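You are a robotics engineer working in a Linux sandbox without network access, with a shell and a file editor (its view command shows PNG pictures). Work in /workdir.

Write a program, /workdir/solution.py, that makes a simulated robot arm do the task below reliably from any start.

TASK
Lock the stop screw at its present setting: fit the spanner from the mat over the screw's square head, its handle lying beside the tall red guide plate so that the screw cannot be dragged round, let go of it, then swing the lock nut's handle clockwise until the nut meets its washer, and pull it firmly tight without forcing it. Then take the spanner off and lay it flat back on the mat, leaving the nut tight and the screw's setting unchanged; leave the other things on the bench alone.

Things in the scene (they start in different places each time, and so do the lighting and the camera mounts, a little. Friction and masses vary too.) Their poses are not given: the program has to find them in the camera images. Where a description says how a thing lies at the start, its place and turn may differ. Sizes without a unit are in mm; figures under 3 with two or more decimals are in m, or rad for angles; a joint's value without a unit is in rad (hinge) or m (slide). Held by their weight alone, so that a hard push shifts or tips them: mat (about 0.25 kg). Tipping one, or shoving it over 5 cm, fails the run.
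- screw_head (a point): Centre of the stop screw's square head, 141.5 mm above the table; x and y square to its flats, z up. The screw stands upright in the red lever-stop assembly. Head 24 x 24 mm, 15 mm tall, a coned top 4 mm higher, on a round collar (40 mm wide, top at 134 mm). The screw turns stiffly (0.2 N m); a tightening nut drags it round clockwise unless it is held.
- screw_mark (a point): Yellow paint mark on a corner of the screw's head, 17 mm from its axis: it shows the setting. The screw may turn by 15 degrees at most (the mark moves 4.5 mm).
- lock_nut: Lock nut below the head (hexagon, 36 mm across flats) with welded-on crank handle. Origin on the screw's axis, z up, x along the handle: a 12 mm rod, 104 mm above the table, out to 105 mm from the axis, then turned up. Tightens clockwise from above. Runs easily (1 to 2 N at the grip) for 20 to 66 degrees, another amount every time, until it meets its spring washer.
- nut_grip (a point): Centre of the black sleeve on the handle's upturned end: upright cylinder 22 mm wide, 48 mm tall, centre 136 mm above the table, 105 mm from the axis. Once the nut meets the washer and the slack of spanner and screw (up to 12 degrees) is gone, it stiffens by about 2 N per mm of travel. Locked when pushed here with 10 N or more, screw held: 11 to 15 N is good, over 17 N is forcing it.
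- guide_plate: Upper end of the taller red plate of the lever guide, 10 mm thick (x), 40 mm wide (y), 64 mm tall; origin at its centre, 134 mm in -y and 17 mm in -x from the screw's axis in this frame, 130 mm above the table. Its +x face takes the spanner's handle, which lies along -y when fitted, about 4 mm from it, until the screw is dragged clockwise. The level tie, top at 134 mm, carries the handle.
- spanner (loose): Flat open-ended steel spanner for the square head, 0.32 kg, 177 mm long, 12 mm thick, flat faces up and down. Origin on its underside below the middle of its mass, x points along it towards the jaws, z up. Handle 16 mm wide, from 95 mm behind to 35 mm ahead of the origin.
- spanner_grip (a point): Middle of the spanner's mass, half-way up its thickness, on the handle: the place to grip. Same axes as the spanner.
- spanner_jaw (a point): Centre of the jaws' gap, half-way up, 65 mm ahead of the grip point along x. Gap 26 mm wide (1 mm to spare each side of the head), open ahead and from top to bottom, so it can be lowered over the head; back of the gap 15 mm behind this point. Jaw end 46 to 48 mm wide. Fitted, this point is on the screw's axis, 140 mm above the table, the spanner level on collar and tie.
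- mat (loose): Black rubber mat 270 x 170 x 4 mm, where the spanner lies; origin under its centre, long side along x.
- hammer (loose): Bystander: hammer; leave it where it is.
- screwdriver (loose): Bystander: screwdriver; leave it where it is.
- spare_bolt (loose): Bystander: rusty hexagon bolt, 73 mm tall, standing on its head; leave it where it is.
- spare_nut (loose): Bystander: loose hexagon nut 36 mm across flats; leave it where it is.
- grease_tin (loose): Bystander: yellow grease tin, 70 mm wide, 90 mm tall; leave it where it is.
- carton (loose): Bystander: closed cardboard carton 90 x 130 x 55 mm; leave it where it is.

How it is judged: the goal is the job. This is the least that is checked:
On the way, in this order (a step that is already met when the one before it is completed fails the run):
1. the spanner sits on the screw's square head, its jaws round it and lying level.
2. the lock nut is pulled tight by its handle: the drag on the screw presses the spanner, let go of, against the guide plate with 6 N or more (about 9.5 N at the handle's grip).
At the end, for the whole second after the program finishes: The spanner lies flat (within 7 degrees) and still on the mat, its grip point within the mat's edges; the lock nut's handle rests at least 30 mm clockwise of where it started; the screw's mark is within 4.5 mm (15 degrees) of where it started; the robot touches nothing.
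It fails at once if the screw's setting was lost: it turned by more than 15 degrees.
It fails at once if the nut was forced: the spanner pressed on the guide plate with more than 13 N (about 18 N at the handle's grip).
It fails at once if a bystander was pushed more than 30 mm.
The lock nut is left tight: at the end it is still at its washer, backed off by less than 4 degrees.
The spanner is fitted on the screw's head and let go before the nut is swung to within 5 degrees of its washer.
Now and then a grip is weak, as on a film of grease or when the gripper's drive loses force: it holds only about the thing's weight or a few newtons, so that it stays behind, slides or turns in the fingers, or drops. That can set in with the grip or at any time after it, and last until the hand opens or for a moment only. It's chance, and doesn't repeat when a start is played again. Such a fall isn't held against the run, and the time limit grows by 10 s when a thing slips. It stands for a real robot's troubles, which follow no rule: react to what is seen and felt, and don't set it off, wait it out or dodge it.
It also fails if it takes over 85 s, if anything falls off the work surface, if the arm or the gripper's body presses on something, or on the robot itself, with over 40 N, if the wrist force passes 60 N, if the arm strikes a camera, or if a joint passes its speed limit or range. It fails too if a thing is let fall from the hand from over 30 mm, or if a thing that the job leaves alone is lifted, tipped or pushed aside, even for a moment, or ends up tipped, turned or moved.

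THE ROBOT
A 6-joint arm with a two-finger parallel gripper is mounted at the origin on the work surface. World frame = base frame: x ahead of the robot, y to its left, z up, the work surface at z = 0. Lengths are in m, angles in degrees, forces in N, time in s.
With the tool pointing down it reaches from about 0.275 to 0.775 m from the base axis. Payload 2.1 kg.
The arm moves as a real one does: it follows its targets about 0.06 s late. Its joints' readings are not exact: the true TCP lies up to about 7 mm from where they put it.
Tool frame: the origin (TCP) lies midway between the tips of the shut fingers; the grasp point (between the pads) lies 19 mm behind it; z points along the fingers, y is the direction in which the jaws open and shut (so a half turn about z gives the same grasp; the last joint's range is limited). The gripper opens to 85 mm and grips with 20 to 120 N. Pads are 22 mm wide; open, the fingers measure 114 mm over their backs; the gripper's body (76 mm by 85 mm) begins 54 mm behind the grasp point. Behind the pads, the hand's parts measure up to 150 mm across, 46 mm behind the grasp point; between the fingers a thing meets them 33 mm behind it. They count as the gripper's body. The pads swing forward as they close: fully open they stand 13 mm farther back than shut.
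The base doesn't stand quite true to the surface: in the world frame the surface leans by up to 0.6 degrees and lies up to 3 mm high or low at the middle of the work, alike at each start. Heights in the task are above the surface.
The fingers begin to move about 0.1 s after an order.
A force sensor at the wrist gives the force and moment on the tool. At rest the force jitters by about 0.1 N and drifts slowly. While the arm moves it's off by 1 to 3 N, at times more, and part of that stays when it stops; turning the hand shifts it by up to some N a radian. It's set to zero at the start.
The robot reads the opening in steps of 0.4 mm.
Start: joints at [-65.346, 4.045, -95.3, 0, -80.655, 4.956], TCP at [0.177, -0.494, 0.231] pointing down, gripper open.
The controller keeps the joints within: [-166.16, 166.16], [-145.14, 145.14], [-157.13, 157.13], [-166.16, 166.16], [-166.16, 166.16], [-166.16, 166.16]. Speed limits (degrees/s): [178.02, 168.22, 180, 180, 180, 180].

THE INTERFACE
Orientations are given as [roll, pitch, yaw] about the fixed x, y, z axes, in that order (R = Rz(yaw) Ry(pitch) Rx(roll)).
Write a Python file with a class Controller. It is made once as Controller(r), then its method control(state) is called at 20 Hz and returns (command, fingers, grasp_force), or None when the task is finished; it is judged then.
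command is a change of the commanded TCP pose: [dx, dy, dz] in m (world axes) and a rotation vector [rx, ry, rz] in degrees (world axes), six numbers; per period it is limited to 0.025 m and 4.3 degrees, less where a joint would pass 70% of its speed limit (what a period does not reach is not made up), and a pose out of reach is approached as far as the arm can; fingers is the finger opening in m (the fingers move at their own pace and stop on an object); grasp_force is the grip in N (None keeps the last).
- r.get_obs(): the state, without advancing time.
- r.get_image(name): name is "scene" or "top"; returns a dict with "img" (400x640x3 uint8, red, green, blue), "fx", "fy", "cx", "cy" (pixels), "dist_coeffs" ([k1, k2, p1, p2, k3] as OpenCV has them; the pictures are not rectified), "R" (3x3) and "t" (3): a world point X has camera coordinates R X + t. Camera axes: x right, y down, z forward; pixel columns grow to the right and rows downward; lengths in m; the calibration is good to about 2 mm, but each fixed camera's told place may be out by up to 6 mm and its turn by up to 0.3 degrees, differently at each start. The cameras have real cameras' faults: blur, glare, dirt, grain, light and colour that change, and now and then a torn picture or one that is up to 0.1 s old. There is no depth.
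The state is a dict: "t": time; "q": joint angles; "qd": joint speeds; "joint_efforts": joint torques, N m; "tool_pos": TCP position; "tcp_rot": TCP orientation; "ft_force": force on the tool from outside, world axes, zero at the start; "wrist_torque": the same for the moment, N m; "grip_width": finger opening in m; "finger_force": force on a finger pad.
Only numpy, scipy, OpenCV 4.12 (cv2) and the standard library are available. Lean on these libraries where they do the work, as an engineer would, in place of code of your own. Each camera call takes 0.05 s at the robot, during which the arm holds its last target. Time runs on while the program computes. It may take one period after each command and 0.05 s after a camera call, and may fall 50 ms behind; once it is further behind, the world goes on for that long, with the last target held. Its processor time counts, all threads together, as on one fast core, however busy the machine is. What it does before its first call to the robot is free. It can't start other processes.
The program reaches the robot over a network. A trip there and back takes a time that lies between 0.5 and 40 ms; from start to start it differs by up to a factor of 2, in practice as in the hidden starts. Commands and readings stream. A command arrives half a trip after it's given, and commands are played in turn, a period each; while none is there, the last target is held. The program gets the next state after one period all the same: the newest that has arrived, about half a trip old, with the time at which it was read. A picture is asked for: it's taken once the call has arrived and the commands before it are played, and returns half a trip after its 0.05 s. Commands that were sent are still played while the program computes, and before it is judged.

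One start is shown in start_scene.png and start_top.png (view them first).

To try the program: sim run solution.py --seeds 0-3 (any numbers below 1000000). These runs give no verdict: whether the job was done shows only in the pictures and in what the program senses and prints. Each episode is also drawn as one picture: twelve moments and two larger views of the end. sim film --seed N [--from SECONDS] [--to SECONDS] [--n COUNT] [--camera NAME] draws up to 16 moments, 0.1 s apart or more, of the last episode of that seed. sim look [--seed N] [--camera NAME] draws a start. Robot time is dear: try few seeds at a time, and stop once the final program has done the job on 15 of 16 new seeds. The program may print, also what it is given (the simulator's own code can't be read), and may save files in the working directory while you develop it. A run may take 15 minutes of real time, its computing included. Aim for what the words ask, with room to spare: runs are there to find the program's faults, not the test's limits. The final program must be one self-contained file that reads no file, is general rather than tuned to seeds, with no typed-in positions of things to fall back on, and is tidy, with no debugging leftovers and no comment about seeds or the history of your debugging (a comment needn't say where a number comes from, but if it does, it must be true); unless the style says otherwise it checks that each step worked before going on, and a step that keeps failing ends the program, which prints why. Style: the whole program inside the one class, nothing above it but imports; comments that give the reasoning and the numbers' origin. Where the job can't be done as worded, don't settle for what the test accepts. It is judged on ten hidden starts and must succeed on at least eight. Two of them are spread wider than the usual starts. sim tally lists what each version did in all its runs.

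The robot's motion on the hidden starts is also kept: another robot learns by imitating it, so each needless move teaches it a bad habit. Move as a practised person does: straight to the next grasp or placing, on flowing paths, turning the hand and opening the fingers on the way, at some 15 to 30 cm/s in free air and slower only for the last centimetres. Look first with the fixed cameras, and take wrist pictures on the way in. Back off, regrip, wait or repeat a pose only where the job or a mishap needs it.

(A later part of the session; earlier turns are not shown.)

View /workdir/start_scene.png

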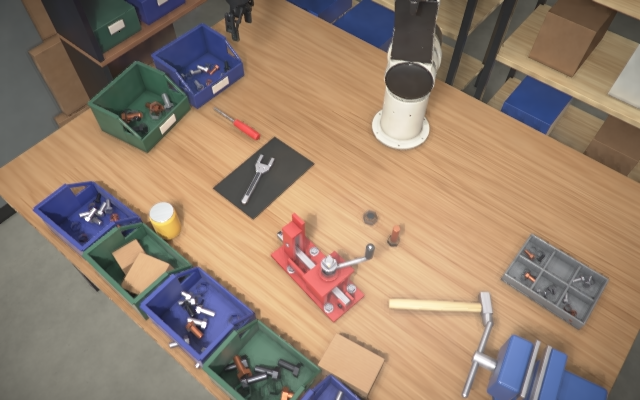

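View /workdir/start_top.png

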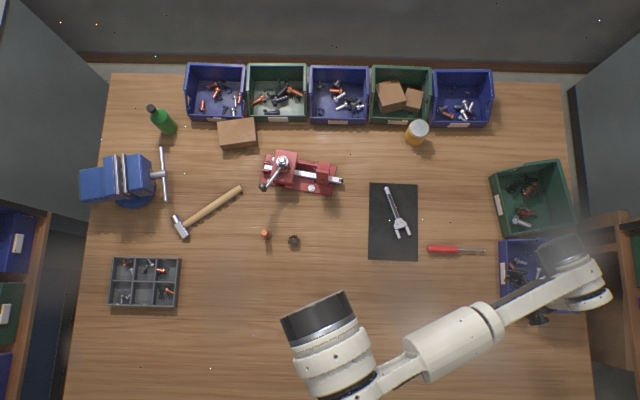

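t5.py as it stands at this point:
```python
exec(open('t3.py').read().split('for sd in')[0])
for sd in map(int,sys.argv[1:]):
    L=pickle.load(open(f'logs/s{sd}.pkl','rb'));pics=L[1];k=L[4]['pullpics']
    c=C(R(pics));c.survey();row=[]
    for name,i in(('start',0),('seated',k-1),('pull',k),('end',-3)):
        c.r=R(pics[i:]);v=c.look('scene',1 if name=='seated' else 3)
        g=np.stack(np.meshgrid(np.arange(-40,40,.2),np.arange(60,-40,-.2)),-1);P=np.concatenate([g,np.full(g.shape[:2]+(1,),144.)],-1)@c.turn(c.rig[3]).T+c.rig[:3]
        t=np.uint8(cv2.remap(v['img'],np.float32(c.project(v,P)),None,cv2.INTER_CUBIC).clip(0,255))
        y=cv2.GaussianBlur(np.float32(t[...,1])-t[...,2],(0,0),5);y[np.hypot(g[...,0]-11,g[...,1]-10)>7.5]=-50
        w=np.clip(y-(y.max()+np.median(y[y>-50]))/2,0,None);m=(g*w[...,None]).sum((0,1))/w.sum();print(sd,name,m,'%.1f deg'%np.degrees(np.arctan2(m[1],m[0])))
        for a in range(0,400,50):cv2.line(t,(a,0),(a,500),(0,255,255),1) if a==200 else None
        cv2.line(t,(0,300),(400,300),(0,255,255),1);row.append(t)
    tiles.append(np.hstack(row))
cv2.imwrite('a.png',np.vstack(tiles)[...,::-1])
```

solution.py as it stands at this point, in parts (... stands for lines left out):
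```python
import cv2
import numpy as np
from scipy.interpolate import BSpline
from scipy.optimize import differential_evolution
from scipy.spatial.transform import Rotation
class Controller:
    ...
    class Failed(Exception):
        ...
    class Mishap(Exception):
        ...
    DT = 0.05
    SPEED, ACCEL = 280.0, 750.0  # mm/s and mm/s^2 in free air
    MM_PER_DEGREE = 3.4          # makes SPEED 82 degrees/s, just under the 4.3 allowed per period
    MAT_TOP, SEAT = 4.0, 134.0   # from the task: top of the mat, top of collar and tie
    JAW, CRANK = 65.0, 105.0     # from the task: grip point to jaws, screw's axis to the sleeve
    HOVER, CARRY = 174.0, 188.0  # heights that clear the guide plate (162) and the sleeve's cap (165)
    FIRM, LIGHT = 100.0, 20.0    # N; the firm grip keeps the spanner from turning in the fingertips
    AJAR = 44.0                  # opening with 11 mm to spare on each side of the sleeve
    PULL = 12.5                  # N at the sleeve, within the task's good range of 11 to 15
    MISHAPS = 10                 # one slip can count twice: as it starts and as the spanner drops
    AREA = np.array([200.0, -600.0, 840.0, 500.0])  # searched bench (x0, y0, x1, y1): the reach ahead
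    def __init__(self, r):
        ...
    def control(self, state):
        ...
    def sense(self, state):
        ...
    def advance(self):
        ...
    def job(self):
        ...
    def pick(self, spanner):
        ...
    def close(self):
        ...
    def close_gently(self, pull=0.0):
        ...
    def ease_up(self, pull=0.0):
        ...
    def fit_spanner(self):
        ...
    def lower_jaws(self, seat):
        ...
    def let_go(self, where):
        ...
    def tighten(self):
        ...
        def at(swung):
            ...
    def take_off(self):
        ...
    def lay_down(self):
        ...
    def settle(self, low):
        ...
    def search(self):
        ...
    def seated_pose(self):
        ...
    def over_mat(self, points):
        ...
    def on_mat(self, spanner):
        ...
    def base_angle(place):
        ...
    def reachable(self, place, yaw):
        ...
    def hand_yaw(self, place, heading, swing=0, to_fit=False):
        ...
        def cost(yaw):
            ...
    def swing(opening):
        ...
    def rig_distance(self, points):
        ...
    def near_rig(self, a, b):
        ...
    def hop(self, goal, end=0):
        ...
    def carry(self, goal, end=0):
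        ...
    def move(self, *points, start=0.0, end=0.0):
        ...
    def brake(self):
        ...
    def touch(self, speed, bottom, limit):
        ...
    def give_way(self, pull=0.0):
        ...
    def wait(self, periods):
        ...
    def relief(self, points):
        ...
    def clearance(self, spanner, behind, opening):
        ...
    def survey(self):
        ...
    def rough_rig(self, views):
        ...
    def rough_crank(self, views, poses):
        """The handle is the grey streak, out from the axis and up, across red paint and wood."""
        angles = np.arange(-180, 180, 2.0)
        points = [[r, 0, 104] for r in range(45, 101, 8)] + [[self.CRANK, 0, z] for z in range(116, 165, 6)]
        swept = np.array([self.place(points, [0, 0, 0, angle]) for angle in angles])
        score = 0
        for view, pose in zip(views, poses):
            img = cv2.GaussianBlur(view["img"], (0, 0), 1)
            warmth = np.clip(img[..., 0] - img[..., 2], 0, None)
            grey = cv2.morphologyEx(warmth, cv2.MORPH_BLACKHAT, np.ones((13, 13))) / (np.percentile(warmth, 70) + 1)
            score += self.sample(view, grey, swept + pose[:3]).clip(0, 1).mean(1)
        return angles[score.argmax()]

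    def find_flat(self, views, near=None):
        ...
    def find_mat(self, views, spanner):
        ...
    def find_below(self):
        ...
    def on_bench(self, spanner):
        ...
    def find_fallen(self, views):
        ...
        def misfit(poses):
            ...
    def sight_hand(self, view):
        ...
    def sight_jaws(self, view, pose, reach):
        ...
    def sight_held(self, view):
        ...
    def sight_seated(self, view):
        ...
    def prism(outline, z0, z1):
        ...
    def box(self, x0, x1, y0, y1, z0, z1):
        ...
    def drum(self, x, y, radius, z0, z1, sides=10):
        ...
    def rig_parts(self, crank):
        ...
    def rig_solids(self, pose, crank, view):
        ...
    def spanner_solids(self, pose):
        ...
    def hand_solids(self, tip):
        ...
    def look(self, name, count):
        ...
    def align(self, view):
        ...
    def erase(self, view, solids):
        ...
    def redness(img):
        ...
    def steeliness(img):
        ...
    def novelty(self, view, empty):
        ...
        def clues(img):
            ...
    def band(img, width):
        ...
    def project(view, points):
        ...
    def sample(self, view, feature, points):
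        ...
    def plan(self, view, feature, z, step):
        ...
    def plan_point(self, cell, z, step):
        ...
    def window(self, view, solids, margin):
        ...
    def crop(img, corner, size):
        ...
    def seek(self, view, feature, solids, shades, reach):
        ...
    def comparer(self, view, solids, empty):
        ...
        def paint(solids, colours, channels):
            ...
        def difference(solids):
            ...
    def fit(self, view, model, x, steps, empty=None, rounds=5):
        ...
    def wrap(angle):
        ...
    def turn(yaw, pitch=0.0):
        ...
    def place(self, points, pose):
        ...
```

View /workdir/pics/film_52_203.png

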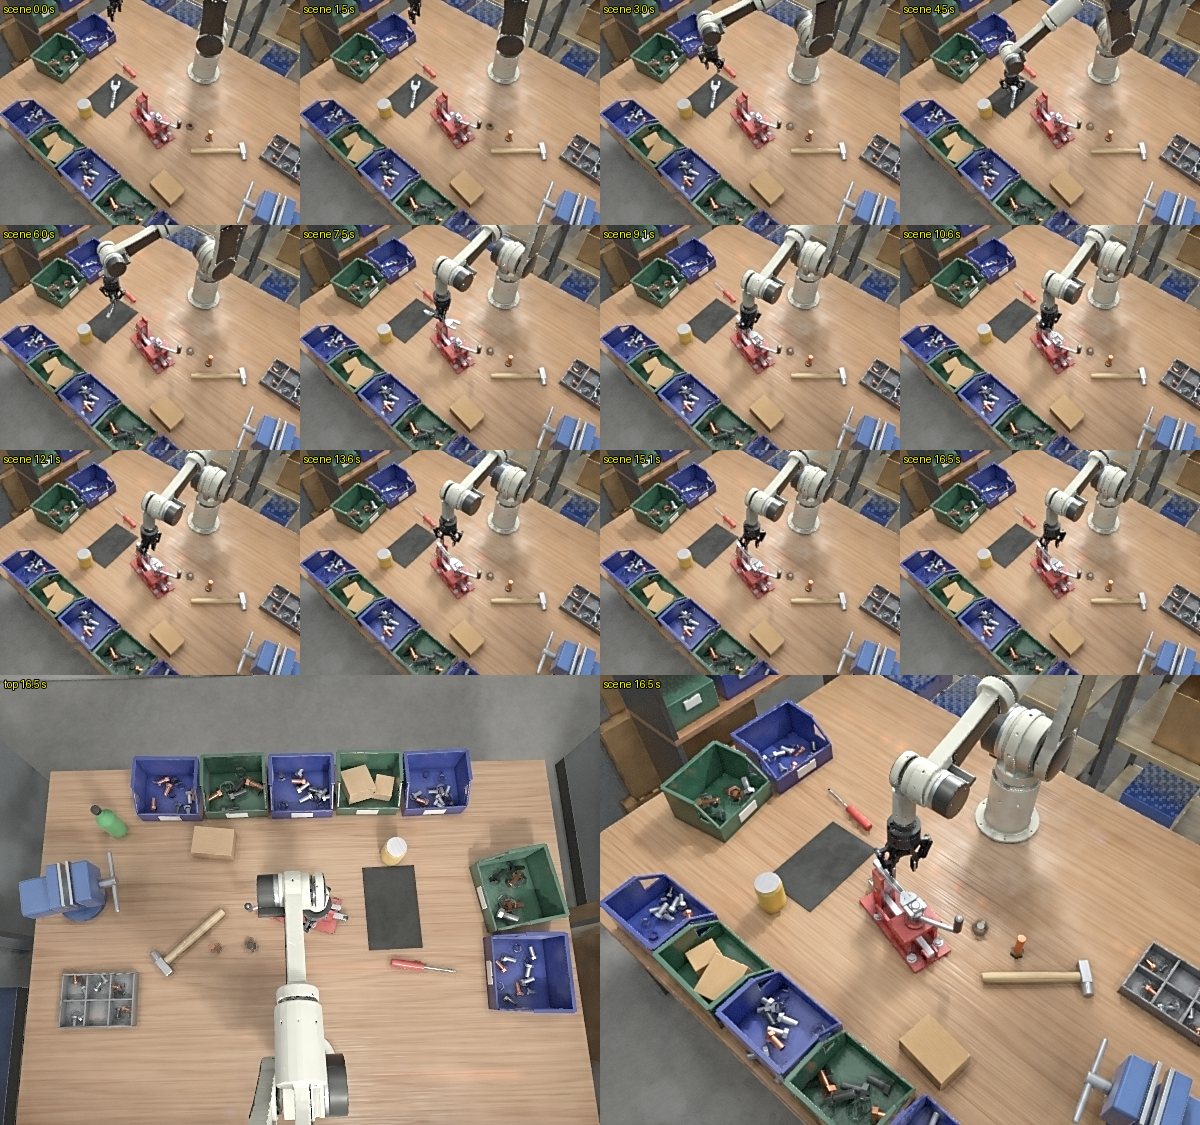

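```bash
cd /workdir && cat cap.py; cat t1.py | head -30; ls data
```

```text
import pickle, time
class Controller:
    def __init__(s,r):
        s.r=r
    def control(s,st):
        out={'st':st,'top':[], 'scene':[]}
        for i in range(3):
            for n in ('top','scene'):
                out[n].append(s.r.get_image(n))
        fn='/workdir/data/c%d.pkl'%(time.time_ns())
        pickle.dump(out,open(fn,'wb'))
        print('FILE',fn)
        return None
from fv import *
for s in range(16):
    c=mk(pickle.load(open(f'data/s{s}.pkl','rb')));t=time.process_time();p=c.survey();print(s,c.rig,round(c.crank,1),p,c.mat,round(time.process_time()-t,2))
for s in(6,7,9):
    for c,vs,p,t in cases(s,'old'):
        c.last_seen=p[:3]+[40,-30,0]
        for k in range(2):
            t0=time.process_time();print(s,p,c.find_fallen(vs),round(time.process_time()-t0,2))
s0.pkl
s1.pkl
s10.pkl
s11.pkl
s12.pkl
s13.pkl
s14.pkl
s15.pkl
s2.pkl
s3.pkl
s4.pkl
s5.pkl
s6.pkl
s7.pkl
s8.pkl
s9.pkl
```

```bash
cd /workdir && cap(){ sim run cap.py --seeds $1 | awk '/^seed/{s=$2;sub(":","",s)} /FILE/{system("mv "$2" data/s"s".pkl")}'; }; cap 203; cap 16-39; ls data | wc -l; cat > t6.py <<'E'
import pickle,numpy as np,cv2,sys,glob,re,time
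np.set_printoptions(suppress=True,precision=1,linewidth=200)
ns={};exec(open('solution.py').read(),ns);C=ns['Controller']
class Fake:
    def __init__(s,d):s.d={k:list(v) for k,v in d.items() if k!='st'}
    def get_image(s,n):return s.d[n].pop(0)
seeds=sorted(int(re.findall(r'\d+',f)[0]) for f in glob.glob('data/s*.pkl'))
def load(s):return C(Fake(pickle.load(open(f'data/s{s}.pkl','rb'))))
if __name__=='__main__':
  tiles=[]
  for s in seeds:
    c=load(s)
    try:p=c.survey()
    except Exception as e:print(s,'FAIL',e);continue
    print(s,c.rig,'rel %.1f'%c.wrap(c.crank-c.rig[3]),'shift',c.shift[:2],p,c.mat)
    v=load(s).look('scene',3);img=np.uint8(v['img']).copy();big=cv2.resize(img,None,fx=1.5,fy=1.5)
    def dr(P,col):cv2.polylines(big,[np.int32((c.project(v,P)+.5)*1.5)],True,col,1)
    for so in c.spanner_solids(p):dr(so[1],(0,255,0))
    dr(c.place([[-135,-85,0],[135,-85,0],[135,85,0],[-135,85,0]],c.mat),(0,255,255))
    R=c.rig_parts(c.crank-c.rig[3])
    for n in('plate','sleeve','collar','base'):dr(c.place(R[n][0][1],c.rig),(255,255,0))
    t=big[130:520,130:680];cv2.putText(t,str(s),(5,20),0,.7,(255,255,255),2);tiles.append(cv2.resize(t,None,fx=.7,fy=.7,interpolation=cv2.INTER_AREA))
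  tiles=tiles[16:]
  while len(tiles)%5:tiles.append(tiles[0]*0)
  cv2.imwrite('a.png',np.vstack([np.hstack(tiles[i:i+5]) for i in range(0,len(tiles),5)])[...,::-1])
E
python3 t6.py
```

```text
41
0 [582.7 209.6   0.   13.2] rel 110.6 shift [10.6 -1.2] [ 561.5 -200.4    4.     4.7] [ 549.5 -188.4    4.     3. ]
1 [496.5 191.8   0.   13.1] rel 141.0 shift [-12.5   4.1] [ 503.8 -229.7    4.   170.4] [ 527.8 -223.7    4.     0. ]
2 [550.4  -2.    0.  -21.7] rel 142.5 shift [  3.5 -10.3] [ 452.4 -299.7    4.   -37.2] [ 458.4 -293.7    4.    -6. ]
3 [611.9  96.3   0.    0.1] rel 137.0 shift [-3.6 -5.8] [ 516.6 -199.3    4.  -164. ] [ 516.6 -241.3    4.     3. ]
4 [471.5 143.2   0.   -2.2] rel 136.1 shift [-1.6 -3.2] [ 541.3 -179.     4.    -1.4] [ 541.3 -209.     4.    -3. ]
5 [466.9 201.7   0.  -13.8] rel 127.4 shift [-3.8  0.8] [ 487.4 -252.2    4.   -17.6] [ 505.4 -288.2    4.    -6. ]
6 [655.1 147.    0.  -16.4] rel 142.7 shift [-9.  -3.9] [ 542.8 -276.2    4.  -139.6] [ 566.8 -276.2    4.    -3. ]
7 [583.7 165.1   0.    7.6] rel 160.2 shift [ 2.1 -5.7] [ 489.6 -236.5    4.   -25.7] [ 495.6 -242.5    4.     0. ]
8 [594.9 200.9   0.   24.7] rel 127.3 shift [-7.2 -2.2] [ 525.9 -401.3    4.   140.9] [ 501.9 -401.3    4.     0. ]
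9 [634.7 200.3   0.   17.3] rel 128.5 shift [ 6.3 -6.3] [ 601.2 -250.2    4.    -6.1] [ 601.2 -238.2    4.     0. ]
10 [570.7  75.8   0.  -28.5] rel 133.0 shift [-7.3 -8. ] [ 504.5 -286.5    4.   169.3] [ 522.5 -310.5    4.     3. ]
11 [637.5  83.1   0.    3.8] rel 148.0 shift [-5.9  1. ] [ 497.6 -247.2    4.     1.8] [ 461.6 -265.2    4.    -3. ]
12 [530.4 102.1   0.   40.4] rel 112.5 shift [-6.7  0.3] [ 492.7 -287.7    4.   172.8] [ 462.7 -269.7    4.     0. ]
13 [540.8 231.4   0.   -8.3] rel 144.6 shift [2.9 0.8] [ 516.3 -248.5    4.   168.9] [ 516.3 -242.5    4.     3. ]
14 [538.8  56.9   0.   17.6] rel 132.3 shift [-6.8 -3. ] [ 508.2 -404.1    4.   168.5] [ 478.2 -374.1    4.     3. ]
15 [540.1 223.2   0.    6.1] rel 126.4 shift [-4.9 -2.5] [ 493.6 -412.3    4.  -172.5] [ 499.6 -406.3    4.    -3. ]
16 [613.4  55.2   0.    3.4] rel 129.5 shift [ -7.8 -15.8] [ 558.9 -250.4    4.  -178.9] [ 534.9 -232.4    4.    -6. ]
17 [596.7  91.1   0.   -0.5] rel 138.5 shift [-16.    3.2] [ 441.5 -323.4    4.   162.8] [ 441.5 -323.4    4.     0. ]
18 [612.1 144.5   0.  -25.7] rel 115.6 shift [-6.4 -5.1] [ 526.  -246.2    4.  -153.7] [ 562.  -270.2    4.     0. ]
19 [584.8   4.8   0.   -5. ] rel 177.8 shift [4.4 3.3] [ 462.5 -394.9    4.   166. ] [ 456.5 -400.9    4.     6. ]
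20 [519.4  70.1   0.  -16.4] rel 174.8 shift [-3.5 -2.3] [ 466.9 -425.4    4.   -11.4] [ 478.9 -419.4    4.     6. ]
21 [504.9 209.2   0.    2.3] rel 139.1 shift [4.1 3.8] [ 422.7 -220.2    4.     4.3] [ 428.7 -226.2    4.     0. ]
22 [626.4 157.6   0.   12.6] rel 156.8 shift [ 4.1 -8.3] [ 437.4 -243.1    4.     3.1] [ 455.4 -207.1    4.     3. ]
23 [530.5 154.4   0.  -22.8] rel 164.7 shift [  0.5 -10.9] [ 495.6 -394.7    4.   175.1] [ 507.6 -352.7    4.    -3. ]
24 [449.9 106.1   0.   -0.2] rel 127.6 shift [-8.9  5.4] [ 588.2 -283.1    4.    10.9] [ 594.2 -271.1    4.    -3. ]
25 [504.2  51.4   0.    3.3] rel 147.0 shift [-6.7 -1.1] [ 432.2 -247.7    4.  -169. ] [ 462.2 -265.7    4.     0. ]
26 [547.  139.9   0.   11.3] rel 131.6 shift [-11.8  -8.8] [ 542.7 -159.5    4.   143.4] [ 566.7 -171.5    4.    -3. ]
27 [645.1 161.6   0.   -1.4] rel 155.3 shift [-3.9 -9.9] [ 436.  -219.9    4.   -41.3] [ 436.  -225.9    4.     0. ]
28 [606.3 157.2   0.  -11.6] rel 109.7 shift [-4.8 -2.3] [ 539.2 -267.8    4.  -174.8] [ 527.2 -237.8    4.    -6. ]
29 [550.4  58.2   0.  -24. ] rel 114.1 shift [-10.6   1.6] [ 522.3 -275.5    4.  -140.2] [ 522.3 -275.5    4.     0. ]
30 [645.4  36.5   0.   -2.8] rel 138.8 shift [-9.2 -3.2] [ 505.7 -373.5    4.    -1.1] [ 499.7 -343.5    4.    -3. ]
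31 [561.1  87.6   0.    3.5] rel 154.2 shift [8.5 2.8] [ 498.7 -268.7    4.  -178. ] [ 480.7 -280.7    4.    -3. ]
32 [507.1 151.3   0.   -8.2] rel 125.1 shift [ 2.5 11. ] [ 541.1 -159.5    4.  -169.4] [ 535.1 -159.5    4.     3. ]
33 [553.9  84.8   0.   23. ] rel 163.5 shift [ 0.3 -2.5] [ 537.  -255.9    4.   -49.3] [ 501.  -255.9    4.    -6. ]
34 [502.8 137.2   0.   -3.8] rel 152.4 shift [-6.4 -3.6] [ 582.4 -247.2    4.  -170.2] [ 594.4 -265.2    4.     3. ]
35 [645.4 -15.1   0.    4. ] rel 138.8 shift [-1.1  6.7] [ 433.4 -258.1    4.   168.6] [ 415.4 -282.1    4.     3. ]
36 [566.9  43.    0.   28.2] rel 118.2 shift [-2.6 -9.8] [ 444.7 -343.8    4.   175.5] [ 456.7 -313.8    4.     3. ]
37 [657.3 112.2   0.   -2.9] rel 172.9 shift [-3.7 -5.5] [ 420.8 -207.9    4.  -164.7] [ 432.8 -231.9    4.    -6. ]
38 [478.  109.3   0.   18.4] rel 132.2 shift [4.6 9. ] [ 464.1 -351.6    4.  -179. ] [ 446.1 -375.6    4.     0. ]
39 [523.8 189.4   0.  -13. ] rel 170.7 shift [-9.  -6.5] [ 577.7 -188.6    4.   -27.3] [ 547.7 -182.6    4.    -3. ]
203 [491.3  48.1   0.  -14.6] rel -100.1 shift [-12.4  11.9] [ 458.9 -280.5    4.  -141.9] [ 476.9 -292.5    4.     3. ]
```

View /workdir/a.png

```bash
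cd /workdir && cat > t7.py <<'E'
from t6 import *
for s in seeds:
    c=load(s);views=[c.look(n,3) for n in('scene','top')];poses=c.rough_rig(views)
    angles=np.arange(-180,180,2.0)
    points=[[r,0,104] for r in range(45,101,8)]+[[105,0,z] for z in range(116,165,6)]
    swept=np.array([c.place(points,[0,0,0,a]) for a in angles]);S=[]
    for view,pose in zip(views,poses):
        img=cv2.GaussianBlur(view['img'],(0,0),1);w=np.clip(img[...,0]-img[...,2],0,None)
        g=cv2.morphologyEx(w,cv2.MORPH_BLACKHAT,np.ones((13,13)))/(np.percentile(w,70)+1)
        S.append(c.sample(view,g,swept+pose[:3]).clip(0,1).mean(1))
    t=sum(S);rel=c.wrap(angles-poses[0][3]);i=np.where(rel%360<200,t,0).argmax()
    i=np.where((rel>90)|(rel<-170),t,0).argmax()
    far=abs(c.wrap(angles-angles[i]))>20;j=np.where(far,t,0).argmax()
    ok=far&(abs(c.wrap(rel+90))>45);k=np.where(ok,t,0).argmax()
    print(s,'yaw',poses[0][3],'true %.0f %.2f (%.2f %.2f)'%(rel[i],t[i],S[0][i],S[1][i]),'rival %.0f %.2f'%(rel[j],t[j]),'outside guide %.0f %.2f'%(rel[k],t[k]))
E
python3 t7.py
```

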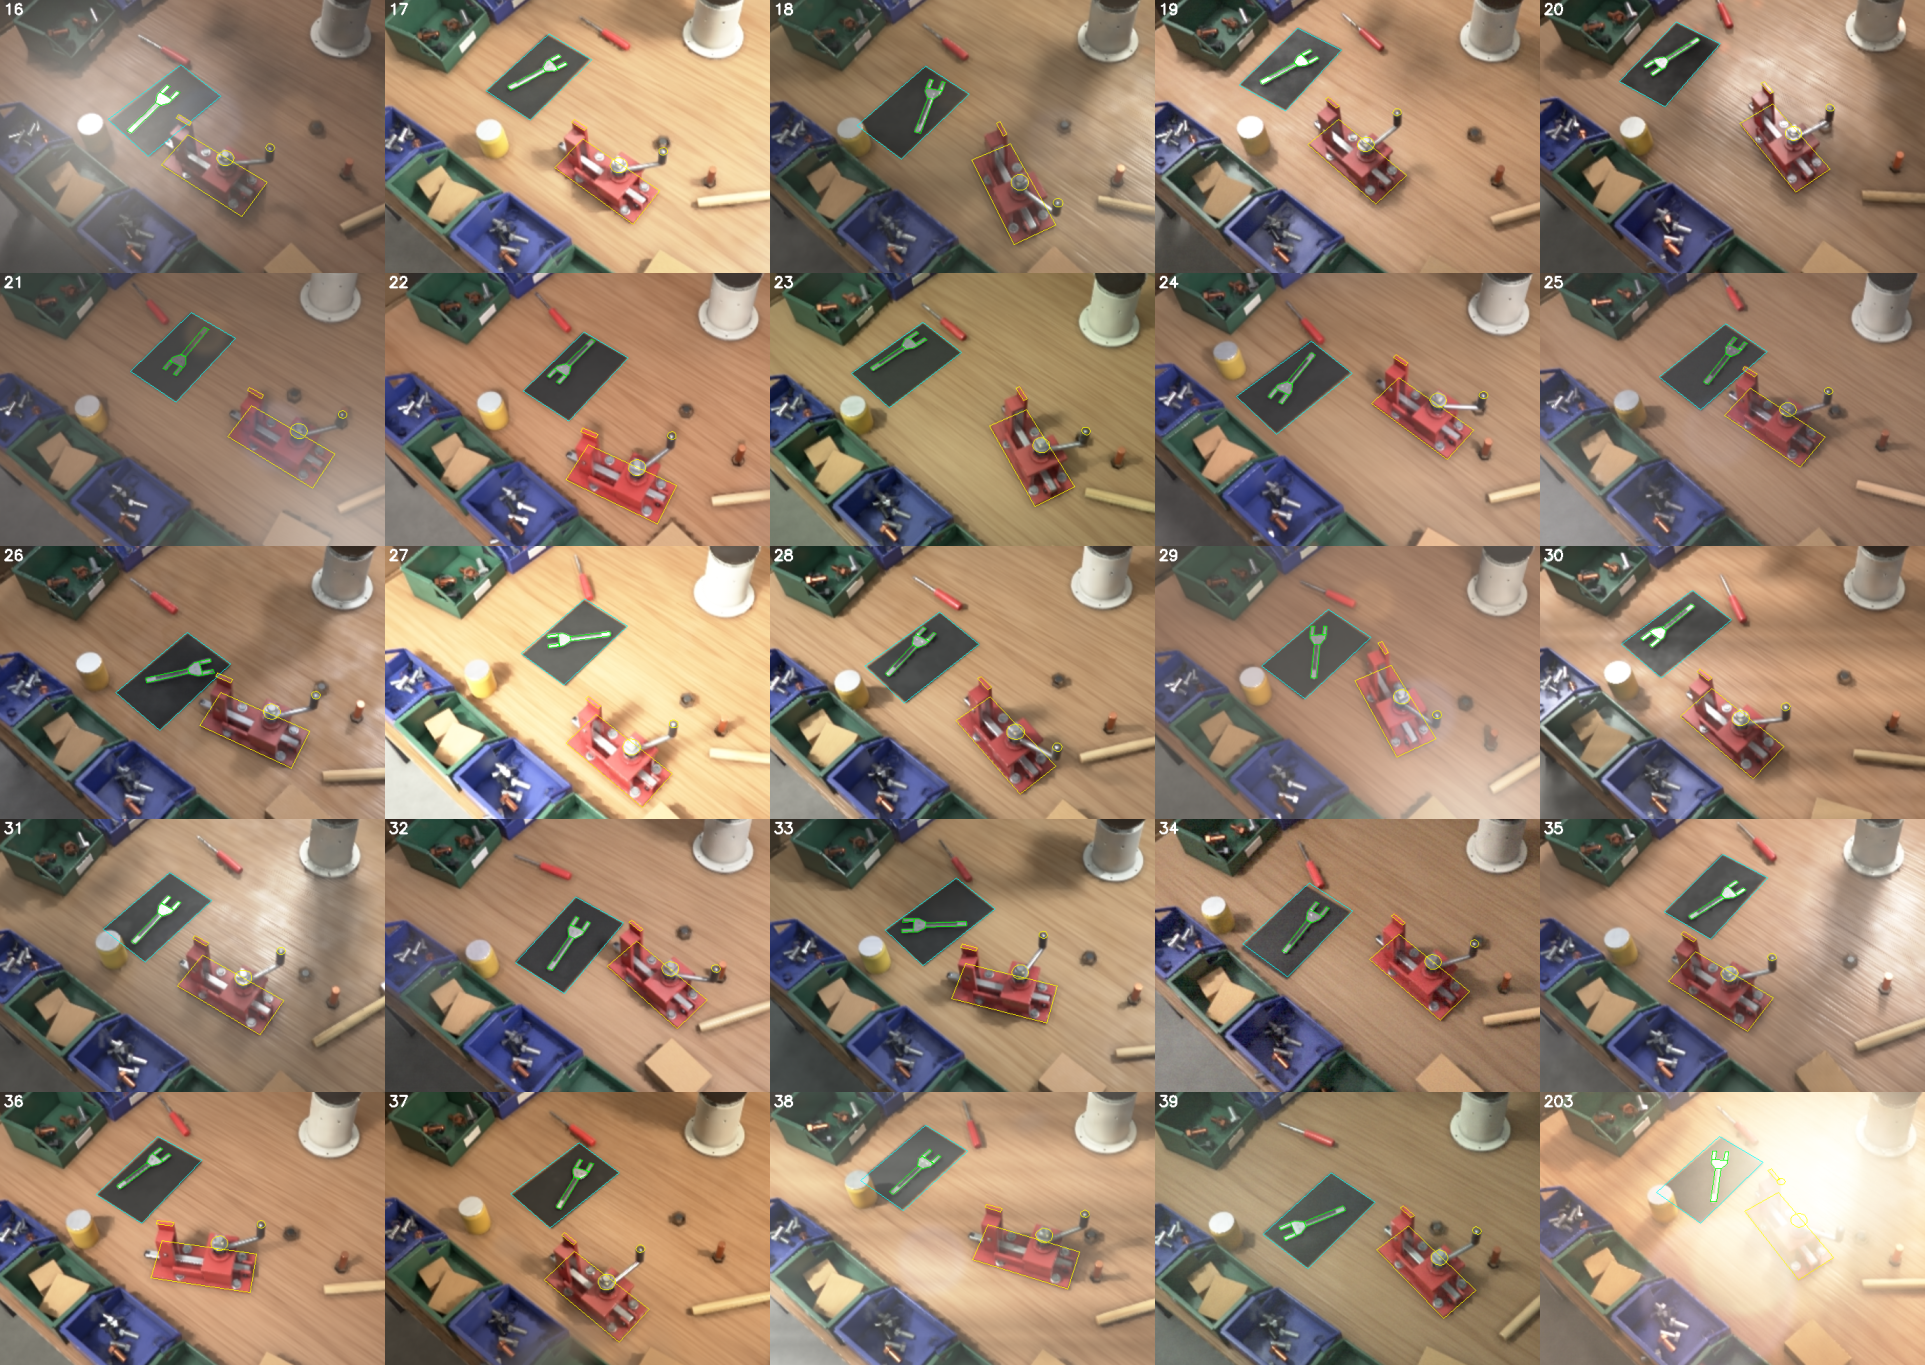

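```text
0 yaw 12.0 true 112 1.84 (0.93 0.92) rival 38 0.69 outside guide 38 0.69
1 yaw 12.0 true 142 1.97 (0.99 0.98) rival -106 1.01 outside guide 36 0.51
2 yaw -24.0 true 146 1.85 (0.93 0.92) rival 80 0.95 outside guide 80 0.95
3 yaw 0.0 true 138 1.83 (0.87 0.97) rival 68 0.82 outside guide 68 0.82
4 yaw 0.0 true 132 1.41 (0.51 0.90) rival -104 1.02 outside guide 58 0.59
5 yaw -12.0 true 124 1.85 (0.85 1.00) rival -98 1.04 outside guide 64 0.57
6 yaw -18.0 true 144 1.59 (0.77 0.82) rival -106 1.15 outside guide 78 0.59
7 yaw 6.0 true 162 1.48 (0.81 0.67) rival -110 0.81 outside guide 38 0.65
8 yaw 24.0 true 128 1.70 (0.97 0.72) rival -110 0.95 outside guide 28 0.76
9 yaw 18.0 true 126 1.77 (0.82 0.94) rival -112 1.00 outside guide 34 0.63
10 yaw -30.0 true 134 1.94 (0.98 0.95) rival -104 1.12 outside guide 82 0.80
11 yaw 6.0 true 144 1.79 (0.82 0.98) rival -112 0.97 outside guide 66 0.47
12 yaw 42.0 true 110 1.39 (0.66 0.73) rival -104 0.73 outside guide 20 0.42
13 yaw -6.0 true 142 1.87 (0.93 0.94) rival -102 0.83 outside guide 64 0.72
14 yaw 18.0 true 132 1.36 (0.85 0.51) rival -106 0.51 outside guide 60 0.40
15 yaw 6.0 true 128 1.41 (0.75 0.67) rival -108 0.74 outside guide 32 0.66
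16 yaw 6.0 true 126 1.69 (0.94 0.74) rival -110 0.79 outside guide 64 0.46
17 yaw 0.0 true 138 1.79 (0.84 0.95) rival -108 0.91 outside guide 66 0.75
18 yaw -24.0 true 112 1.56 (0.62 0.93) rival -106 1.18 outside guide 76 0.71
19 yaw -6.0 true 178 1.87 (0.88 0.99) rival -106 0.88 outside guide 70 0.46
20 yaw -18.0 true 176 1.46 (0.67 0.79) rival -100 1.18 outside guide 72 0.76
21 yaw 0.0 true 142 1.56 (0.80 0.76) rival -102 0.88 outside guide 62 0.47
22 yaw 12.0 true 158 1.89 (0.95 0.93) rival -114 0.97 outside guide 38 0.67
23 yaw -24.0 true 166 1.38 (0.76 0.62) rival -100 1.08 outside guide 74 0.73
24 yaw 0.0 true 126 1.67 (0.88 0.79) rival 62 0.81 outside guide 62 0.81
25 yaw 6.0 true 144 1.41 (0.85 0.55) rival 62 0.53 outside guide 62 0.53
26 yaw 12.0 true 132 1.79 (0.85 0.93) rival -106 1.00 outside guide 56 0.44
27 yaw 0.0 true 154 1.55 (0.76 0.79) rival -110 0.81 outside guide 66 0.77
28 yaw -12.0 true 112 1.29 (0.55 0.75) rival -106 0.81 outside guide 72 0.49
29 yaw -24.0 true 114 1.38 (0.60 0.79) rival -88 0.87 outside guide 76 0.67
30 yaw 0.0 true 136 1.59 (0.88 0.70) rival -112 1.02 outside guide 68 0.47
31 yaw 6.0 true 152 1.55 (0.65 0.91) rival -110 1.03 outside guide 62 0.71
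32 yaw -6.0 true 120 1.66 (0.76 0.90) rival -104 0.74 outside guide 60 0.72
33 yaw 24.0 true 162 1.89 (1.00 0.89) rival -58 0.90 outside guide 52 0.55
34 yaw -6.0 true 156 1.22 (0.77 0.45) rival -86 0.74 outside guide 68 0.52
35 yaw 6.0 true 136 1.58 (0.92 0.66) rival -114 0.86 outside guide 66 0.72
36 yaw 30.0 true 116 1.59 (0.74 0.86) rival -102 0.75 outside guide 60 0.56
37 yaw 0.0 true 170 1.81 (0.82 0.99) rival -114 0.93 outside guide 68 0.54
38 yaw 18.0 true 132 1.31 (0.76 0.54) rival -104 0.73 outside guide 104 0.53
39 yaw -12.0 true 168 1.61 (0.94 0.67) rival -102 0.80 outside guide 66 0.69
203 yaw -12.0 true 116 0.80 (0.03 0.76) rival -100 0.94 outside guide 68 0.37
```

```bash
cd /workdir && python3 - <<'E'
from t6 import *
d=pickle.load(open('data/s203.pkl','rb'))
c=load(203);vs=[c.look(n,3) for n in('scene','top')]
a=np.hstack([np.uint8(v['img']) for v in vs])
cr=vs[0]['img'][110:310,170:490];st=np.uint8(255-np.clip((255-cr)*4,0,255));
b=np.hstack([cv2.resize(np.uint8(cr),None,fx=2,fy=2),cv2.resize(st,None,fx=2,fy=2)])
cv2.imwrite('a.png',np.vstack([a,b])[...,::-1])
print([im['img'].mean() for im in d['scene']],[(im['img'].min(2)>=250).mean() for im in d['scene']])
E
```

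View /workdir/a.png

```text
[np.float64(157.98425651041666), np.float64(157.97606770833335), np.float64(155.77738932291666)] [np.float64(0.00658984375), np.float64(0.00626171875), np.float64(0.004296875)]
```

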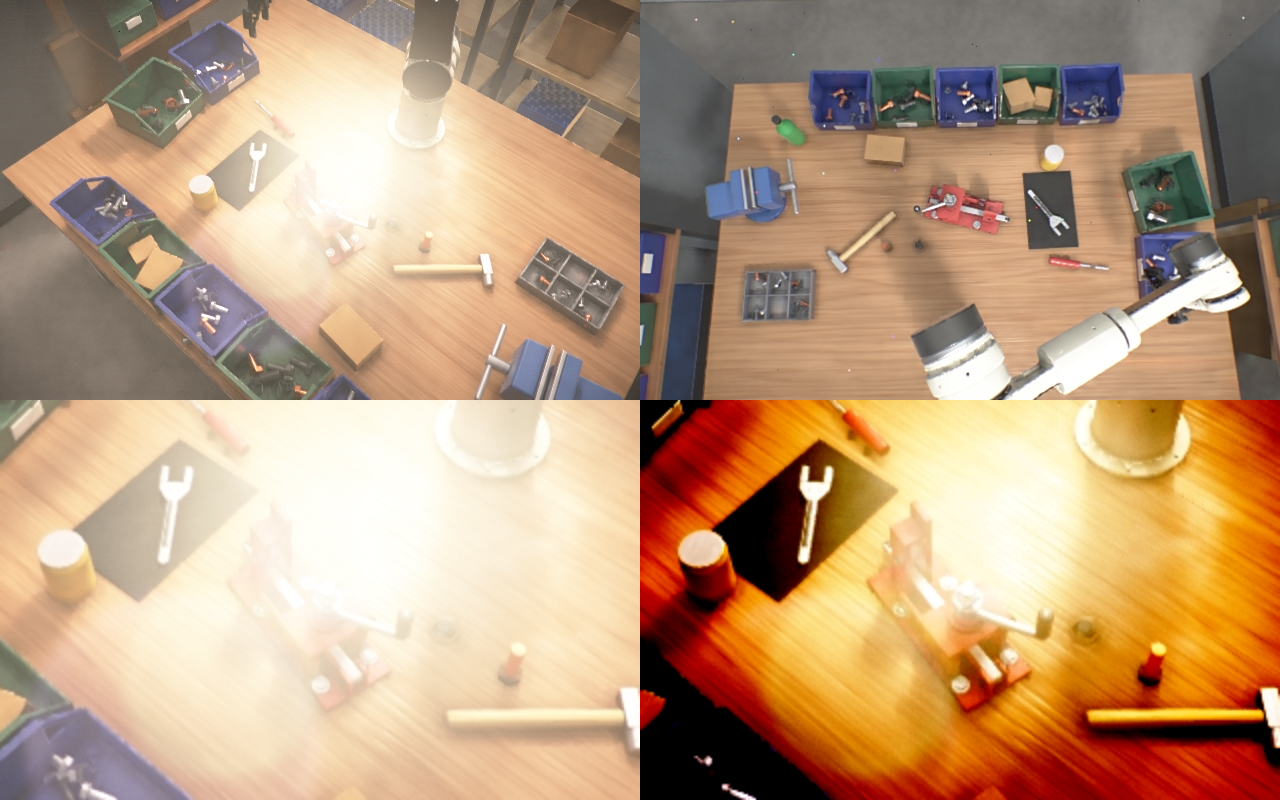

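```bash
cd /workdir && python3 - <<'E'
s=open('solution.py').read()
def rep(old,new):
    global s
    assert s.count(old)==1,old
    s=s.replace(old,new)
rep('''        """The handle is the grey streak, out from the axis and up, across red paint and wood."""
        angles = np.arange(-180, 180, 2.0)
''','''        """The handle is the grey streak, out from the axis and up, across red paint and wood. It
        must have room to swing clear of the spanner at -90 degrees, where the grey lever lies too."""
        angles = poses[0][3] + np.arange(0, 235, 2.0)
''')
rep('''            grey = cv2.morphologyEx(warmth, cv2.MORPH_BLACKHAT, np.ones((13, 13))) / (np.percentile(warmth, 70) + 1)
            score += self.sample(view, grey, swept + pose[:3]).clip(0, 1).mean(1)
''','''            around = cv2.morphologyEx(warmth, cv2.MORPH_CLOSE, np.ones((13, 13)))
            score += self.sample(view, (around - warmth) / (around + 5), swept + pose[:3]).mean(1)
''')
open('solution.py','w').write(s)
E
sed -i 's|g=cv2.morphologyEx(w,cv2.MORPH_BLACKHAT,np.ones((13,13)))/(np.percentile(w,70)+1)|ar=cv2.morphologyEx(w,cv2.MORPH_CLOSE,np.ones((13,13)));g=(ar-w)/(ar+5)|; s|ok=far&(abs(c.wrap(rel+90))>45)|ok=far\&(rel%360<235)|' t7.py; python3 t7.py | awk '{print $1,$5,$6,$7,$8,"| rival",$14,$15}' | column -c 200
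cat > t8.py <<'E'
import pickle,numpy as np,cv2,sys
np.set_printoptions(suppress=True,precision=1,linewidth=220)
ns={};exec(open(sys.argv[1]).read(),ns);C=ns['Controller']
rng=np.random.default_rng(0)
class R:
    def __init__(s,p,g):s.p=list(p);s.g=g
    def get_obs(s):return s.o
    def get_image(s,n):
        x=s.p.pop(0);assert x[1]==n,(x[1],n);im=dict(x[2])
        if n in s.g:im['img']=np.uint8(np.clip(255-(255-im['img'].astype('f4'))*s.g[n]+rng.normal(0,.7,im['img'].shape)+.5,0,255))
        return im
def veil(px,A=2.0,sg=85):
    y,x=np.mgrid[:400,:640];return np.exp(-A*np.exp(-((x-px[0])**2+(y-px[1])**2)/2/sg**2))[...,None]
def run(L,g):
    log,pics,info,obs,V=L;c=C(R(pics,g));out={}
    try:
        p=c.survey();out['rig']=np.r_[c.rig[[0,1,3]],c.crank];out['sp']=p[[0,1,3]];out['mat']=c.mat[[0,1,3]]
        k,o=obs[0];c.r=R(pics[k-1:],g);c.r.o=o;c.sight_hand(c.look('scene',1));out['hand']=c.offset[:2].copy()
        k,o=[(k,o) for k,o in obs if o['tool_pos'][2]>.16][0];c.r=R(pics[k-3:],g);c.r.o=o
        c.offset[2]=.5;c.above=1.5;c.sense(o);c.flip=180*round((c.tcp[3]-c.rig[3]-90)/180)
        jaw=c.sight_held(c.look('scene',3));out['fit']=((jaw-c.rig[:3])@c.turn(c.rig[3]))[:2];out['off']=c.offset[:2].copy()
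        tags={l['t']:l['tag'] for l in log};q=[p for p in pics if tags.get(p[3]['t'])=='tighten'][0];c.r=R([q],g);out['seat']=np.r_[c.sight_seated(c.look('scene',1))]*1.
        c.r=R(pics[-3:],g);c.last_seen=c.mat[:3];out['end']=np.r_[c.find_below() is not None]*1.
    except Exception as e:out['err']=repr(e)
    return c,out
for sd in (10,11,12,13,14,15,4,1,100,101):
    L=pickle.load(open(f'logs/s{sd}.pkl','rb'));c,b=run(L,{});print(sd,'base',b)
    c.r=R(L[1],{});vs=[c.look(n,3) for n in('scene','top')]
    for name,g in(('rig',{'scene':veil(c.project(vs[0],c.rig[:3]+[-60,0,100]))}),('mat',{'scene':veil(c.project(vs[0],c.mat[:3]))}),('top',{'top':veil(c.project(vs[1],(c.rig[:3]*3+c.mat[:3])/4))})):
        _,o=run(L,g);print('   ',name,*['%s %s'%(k,v if k=='err' else v-b[k]) for k,v in o.items()])
E
python3 t8.py solution.py
```

```text
10 base {'rig': array([570.8,  75.9, -28.5, 104.6]), 'sp': array([ 504.5, -286.6,  169.3]), 'mat': array([ 522.5, -310.6,    3. ]), 'hand': array([ -7.5, -10.5]), 'fit': array([-2.8,  1.1]), 'off': array([ -5.4, -10.3]), 'seat': array([1.]), 'end': array([1.])}
    rig rig [-0.5 -0.2  0.1 -0.2] sp [-0.4 -0.  -0. ] mat [ 5.6 -0.   0. ] hand [0.5 0.2] fit [0.1 0.1] off [-1.6  0.1] seat [0.] end [0.]
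    mat rig [-0.4 -1.1 -0.4 -0.3] sp [-0.3  0.   0. ] mat [-0.3  0.   0. ] hand [ 8.  10.8] fit [0.6 0.6] off [-0.6 -0.1] seat [0.] end [-1.]
    top rig [ 0.   0.  -0.  -0.2] sp [0.  0.  0.2] mat [0. 0. 0.] hand [-0.1 -0.1] fit [0.1 0.1] off [-0. -0.] seat [0.] end [0.]
11 base {'rig': array([637.5,  83.1,   3.7, 151.9]), 'sp': array([ 497.6, -247.2,    1.6]), 'mat': array([ 461.6, -265.2,   -3. ]), 'hand': array([-5.5,  0.7]), 'fit': array([-7.3,  9.6]), 'off': array([-0.5, -1.8]), 'seat': array([1.]), 'end': array([1.])}
    rig rig [-0.3 -0.  -0.   0.1] sp [ 0.4 -0.1 -0. ] mat [ 0.4 -0.1  0. ] hand [-0.2  0.7] fit [ 0.2 -0.1] off [-5.2  3.2] seat [0.] end [0.]
    mat rig [-0.1 -0.2  0.2  0.1] sp [-0.  -0.2  0.1] mat [-0.  -0.2  0. ] hand [ 2.7 -0.1] fit [0.2 0.2] off [-0.2 -0.1] seat [0.] end [0.]
    top rig [ 0.   0.   0.2 -0.4] sp [ 0.   0.  -1.3] mat [0. 0. 0.] hand [0.1 0. ] fit [0. 0.] off [0. 0.] seat [0.] end [0.]
12 base {'rig': array([530.4, 102.1,  40.4, 152.9]), 'sp': array([ 492.7, -287.8,  172.8]), 'mat': array([ 462.7, -269.8,    0. ]), 'hand': array([-9.4, -7.2]), 'fit': array([-1.6,  1.2]), 'off': array([-5.8, -5.7]), 'seat': array([1.]), 'end': array([1.])}
    rig rig [-0.1 -0.2 -0.2  0. ] sp [-0.1 -0.1  0. ] mat [-0.1 -0.1  0. ] hand [0.8 0. ] fit [-2.   0.3] off [0.3 0.3] seat [0.] end [0.]
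    mat rig [ 0.1 -0.4  0.1 -0. ] sp [ 1.4 -0.3 -0. ] mat [ 1.4 -0.3  0. ] hand [ 0.8 -0.1] fit [-0.2 -0.1] off [-0.8  0. ] seat [0.] end [0.]
    top rig [ 0.   0.2 -0.1  0.6] sp [ 0.   0.  -0.1] mat [-6.  0.  0.] hand [ 0.6 -0. ] fit [-0.3 -0.1] off [0.3 0.1] seat [0.] end [0.]
13 base {'rig': array([540.8, 231.4,  -8.3, 136.3]), 'sp': array([ 516.4, -248.6,  168.8]), 'mat': array([ 516.4, -242.6,    3. ]), 'hand': array([-0.4, -3.9]), 'fit': array([-1.2,  6.8]), 'off': array([-0.8, -5.7]), 'seat': array([1.]), 'end': array([1.])}
    rig rig [ 0.1  0.2 -0.   0.2] sp [-0.1 -0.  -0. ] mat [-0.1 -0.   0. ] hand [0.2 0.3] fit [0.1 0.1] off [1.5 2. ] seat [0.] end [0.]
    mat rig [ 0.3 -0.   0.   0.1] sp [-0.6  0.1 -0. ] mat [-0.6  0.1  0. ] hand [2.8 5.9] fit [-0.3 -0.2] off [-0.8  0.9] seat [0.] end [0.]
    top rig [-0.  -0.  -0.   0.3] sp [ 0.   0.  -0.1] mat [0. 0. 0.] hand [0.1 0.1] fit [-0.1  0.1] off [0.1 0.1] seat [0.] end [0.]
14 base {'rig': array([538.7,  56.7,  17.6, 149.8]), 'sp': array([ 508.1, -404. ,  168.4]), 'mat': array([ 478.1, -374. ,    3. ]), 'hand': array([ -6.3, -10. ]), 'fit': array([-5.8,  2.1]), 'off': array([-4.5, -9.1]), 'seat': array([1.]), 'end': array([1.])}
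    rig rig [-0.2 -0.2 -0.1 -0. ] sp [ 0.1 -0.2 -0. ] mat [ 0.1 -0.2  0. ] hand [ 0.9 -1.3] fit [ 0.6 -0. ] off [-0.6 -0.2] seat [0.] end [0.]
    mat rig [ 0.7 -0.9 -0.1 -0.2] sp [ 1.8 -0.1 -0. ] mat [-4.2 -0.1  0. ] hand [6.  8.1] fit [-0.2  0.8] off [-1.5 -0.2] seat [0.] end [-1.]
    top rig [ 0.   0.  -0.1 -0.1] sp [ 0.   0.  -0.1] mat [0. 0. 0.] hand [-0.3  1.1] fit [0.  0.1] off [0.4 0. ] seat [0.] end [0.]
15 base {'rig': array([540.1, 223.2,   6.1, 132.5]), 'sp': array([ 493.6, -412.2, -172.5]), 'mat': array([ 499.6, -406.2,   -3. ]), 'hand': array([ -3.8, -14.8]), 'fit': array([-4.6, -2.6]), 'off': array([-0.4, -4.9]), 'seat': array([1.]), 'end': array([1.])}
    rig rig [-0.9 -0.7  0.2 -0.4] sp [-0.  -0.1  0. ] mat [-0.  -0.1  0. ] hand [0.2 0.2] fit [0.6 1.5] off [0. 1.] seat [0.] end [0.]
    mat rig [ 0.2 -0.5  0.  -0.1] sp [ 0.2 -0.1  0. ] mat [ 0.2 -0.1  3. ] hand [ 1.3 13.8] fit [-0.3 -0.4] off [-2.1 -0.6] seat [0.] end [-1.]
    top rig [ 0.  -0.1  0.1 -0.1] sp [0.  0.  0.1] mat [0. 0. 0.] hand [ 0. -0.] fit [-0.2  0.2] off [0. 0.] seat [0.] end [0.]
4 base {'rig': array([471.5, 143.3,  -2.2, 134. ]), 'sp': array([ 541.2, -179. ,   -1.4]), 'mat': array([ 541.2, -209. ,   -3. ]), 'hand': array([ 0.9, -0.4]), 'fit': array([-4.9,  5.9]), 'off': array([ 4.9, -1.4]), 'seat': array([1.]), 'end': array([1.])}
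    rig rig [-0.1 -0.3 -0.1 -0.1] sp [0.2 0.3 0. ] mat [ 0.2 -5.7  0. ] hand [0.1 0.2] fit [-1.5  0.5] off [2.1 1.8] seat [0.] end [0.]
    mat rig [ 0.3 -0.7 -0.  -0.2] sp [-0.1  0.3  0. ] mat [-0.1  0.3  0. ] hand [0.4 0.1] fit [-0.4  0. ] off [1.8 1.7] seat [0.] end [0.]
    top rig [ 0.   0.1 -0.2 -0.1] sp [0.  0.  0.2] mat [ 0. -6.  0.] hand [-1.3  0.1] fit [ 0.  -0.4] off [-0.7 -0.4] seat [0.] end [0.]
1 base {'rig': array([496.5, 191.8,  13.1, 154.1]), 'sp': array([ 503.7, -229.6,  170.4]), 'mat': array([ 527.7, -223.6,    0. ]), 'hand': array([-10., -10.]), 'fit': array([-4.7,  0. ]), 'off': array([-5.9, -4.6]), 'seat': array([1.]), 'end': array([1.])}
    rig rig [-0.1 -0.  -0.1  0.1] sp [-0.1 -0.2 -0. ] mat [-0.1 -0.2  0. ] hand [0.2 0.4] fit [-0.1 -0.3] off [0.3 0.4] seat [0.] end [0.]
    mat rig [ 0.1 -0.1  0.  -0.1] sp [ 1.   0.9 -0. ] mat [-5.   0.9  0. ] hand [-1.3  0.1] fit [-0.   0.1] off [-2.1 -0.4] seat [0.] end [0.]
    top rig [ 0.1 -0.1 -0.3 -0. ] sp [ 0.  0. -0.] mat [0. 0. 0.] hand [ 0. -0.] fit [0.  0.1] off [ 0. -0.] seat [0.] end [0.]
100 base {'rig': array([630.1, 149.3, -18.9, 120.5]), 'sp': array([ 434. , -224.1,  168.8]), 'mat': array([ 464. , -218.1,    3. ]), 'hand': array([ 0.4, -0.2]), 'fit': array([-1.8,  7.3]), 'off': array([-0.9, -4.9]), 'seat': array([1.]), 'end': array([1.])}
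    rig rig [-0.5 -0.3  0.1 -0.1] sp [ 0.4 -0.1  0. ] mat [ 0.4 -0.1  0. ] hand [0.2 0.3] fit [0.1 0.7] off [1.4 5. ] seat [0.] end [0.]
    mat rig [-0.5 -1.3  0.4 -0.4] sp [-1.7  0.4  0. ] mat [4.3 0.4 3. ] hand [0.2 0.4] fit [0.3 0.9] off [-0.4 -0. ] seat [0.] end [-1.]
    top rig [-0.1 -0.2 -0.1  0. ] sp [ 0.  0. -0.] mat [0. 0. 0.] hand [0.1 0. ] fit [0.1 0.2] off [0. 0.] seat [0.] end [0.]
101 base {'rig': array([633.8,  90.6,  -2.2, 167.4]), 'sp': array([ 421.5, -313.1, -148.7]), 'mat': array([ 421.5, -331.1,    0. ]), 'hand': array([-8.7, -5.1]), 'fit': array([-5.5,  1.7]), 'off': array([-6.5, -6.9]), 'seat': array([1.]), 'end': array([1.])}
    rig rig [ 0.   0.3 -0.   0.1] sp [-0.2 -0.1  0. ] mat [-0.2 -0.1  0. ] hand [0.2 0.1] fit [0.6 0.6] off [-0.8 -0. ] seat [0.] end [0.]
    mat rig [ 0.3 -0.   0.1 -0. ] sp [ 0.2  0.1 -0. ] mat [0.2 0.1 0. ] hand [22.5 17.9] fit [0.1 0.8] off [-0.5  0.2] seat [0.] end [0.]
    top rig [-0.  0. -0.  0.] sp [0. 0. 0.] mat [0. 0. 0.] hand [-0. -0.] fit [0.3 0.1] off [-0. -0.] seat [0.] end [0.]
bash: column: command not found
```

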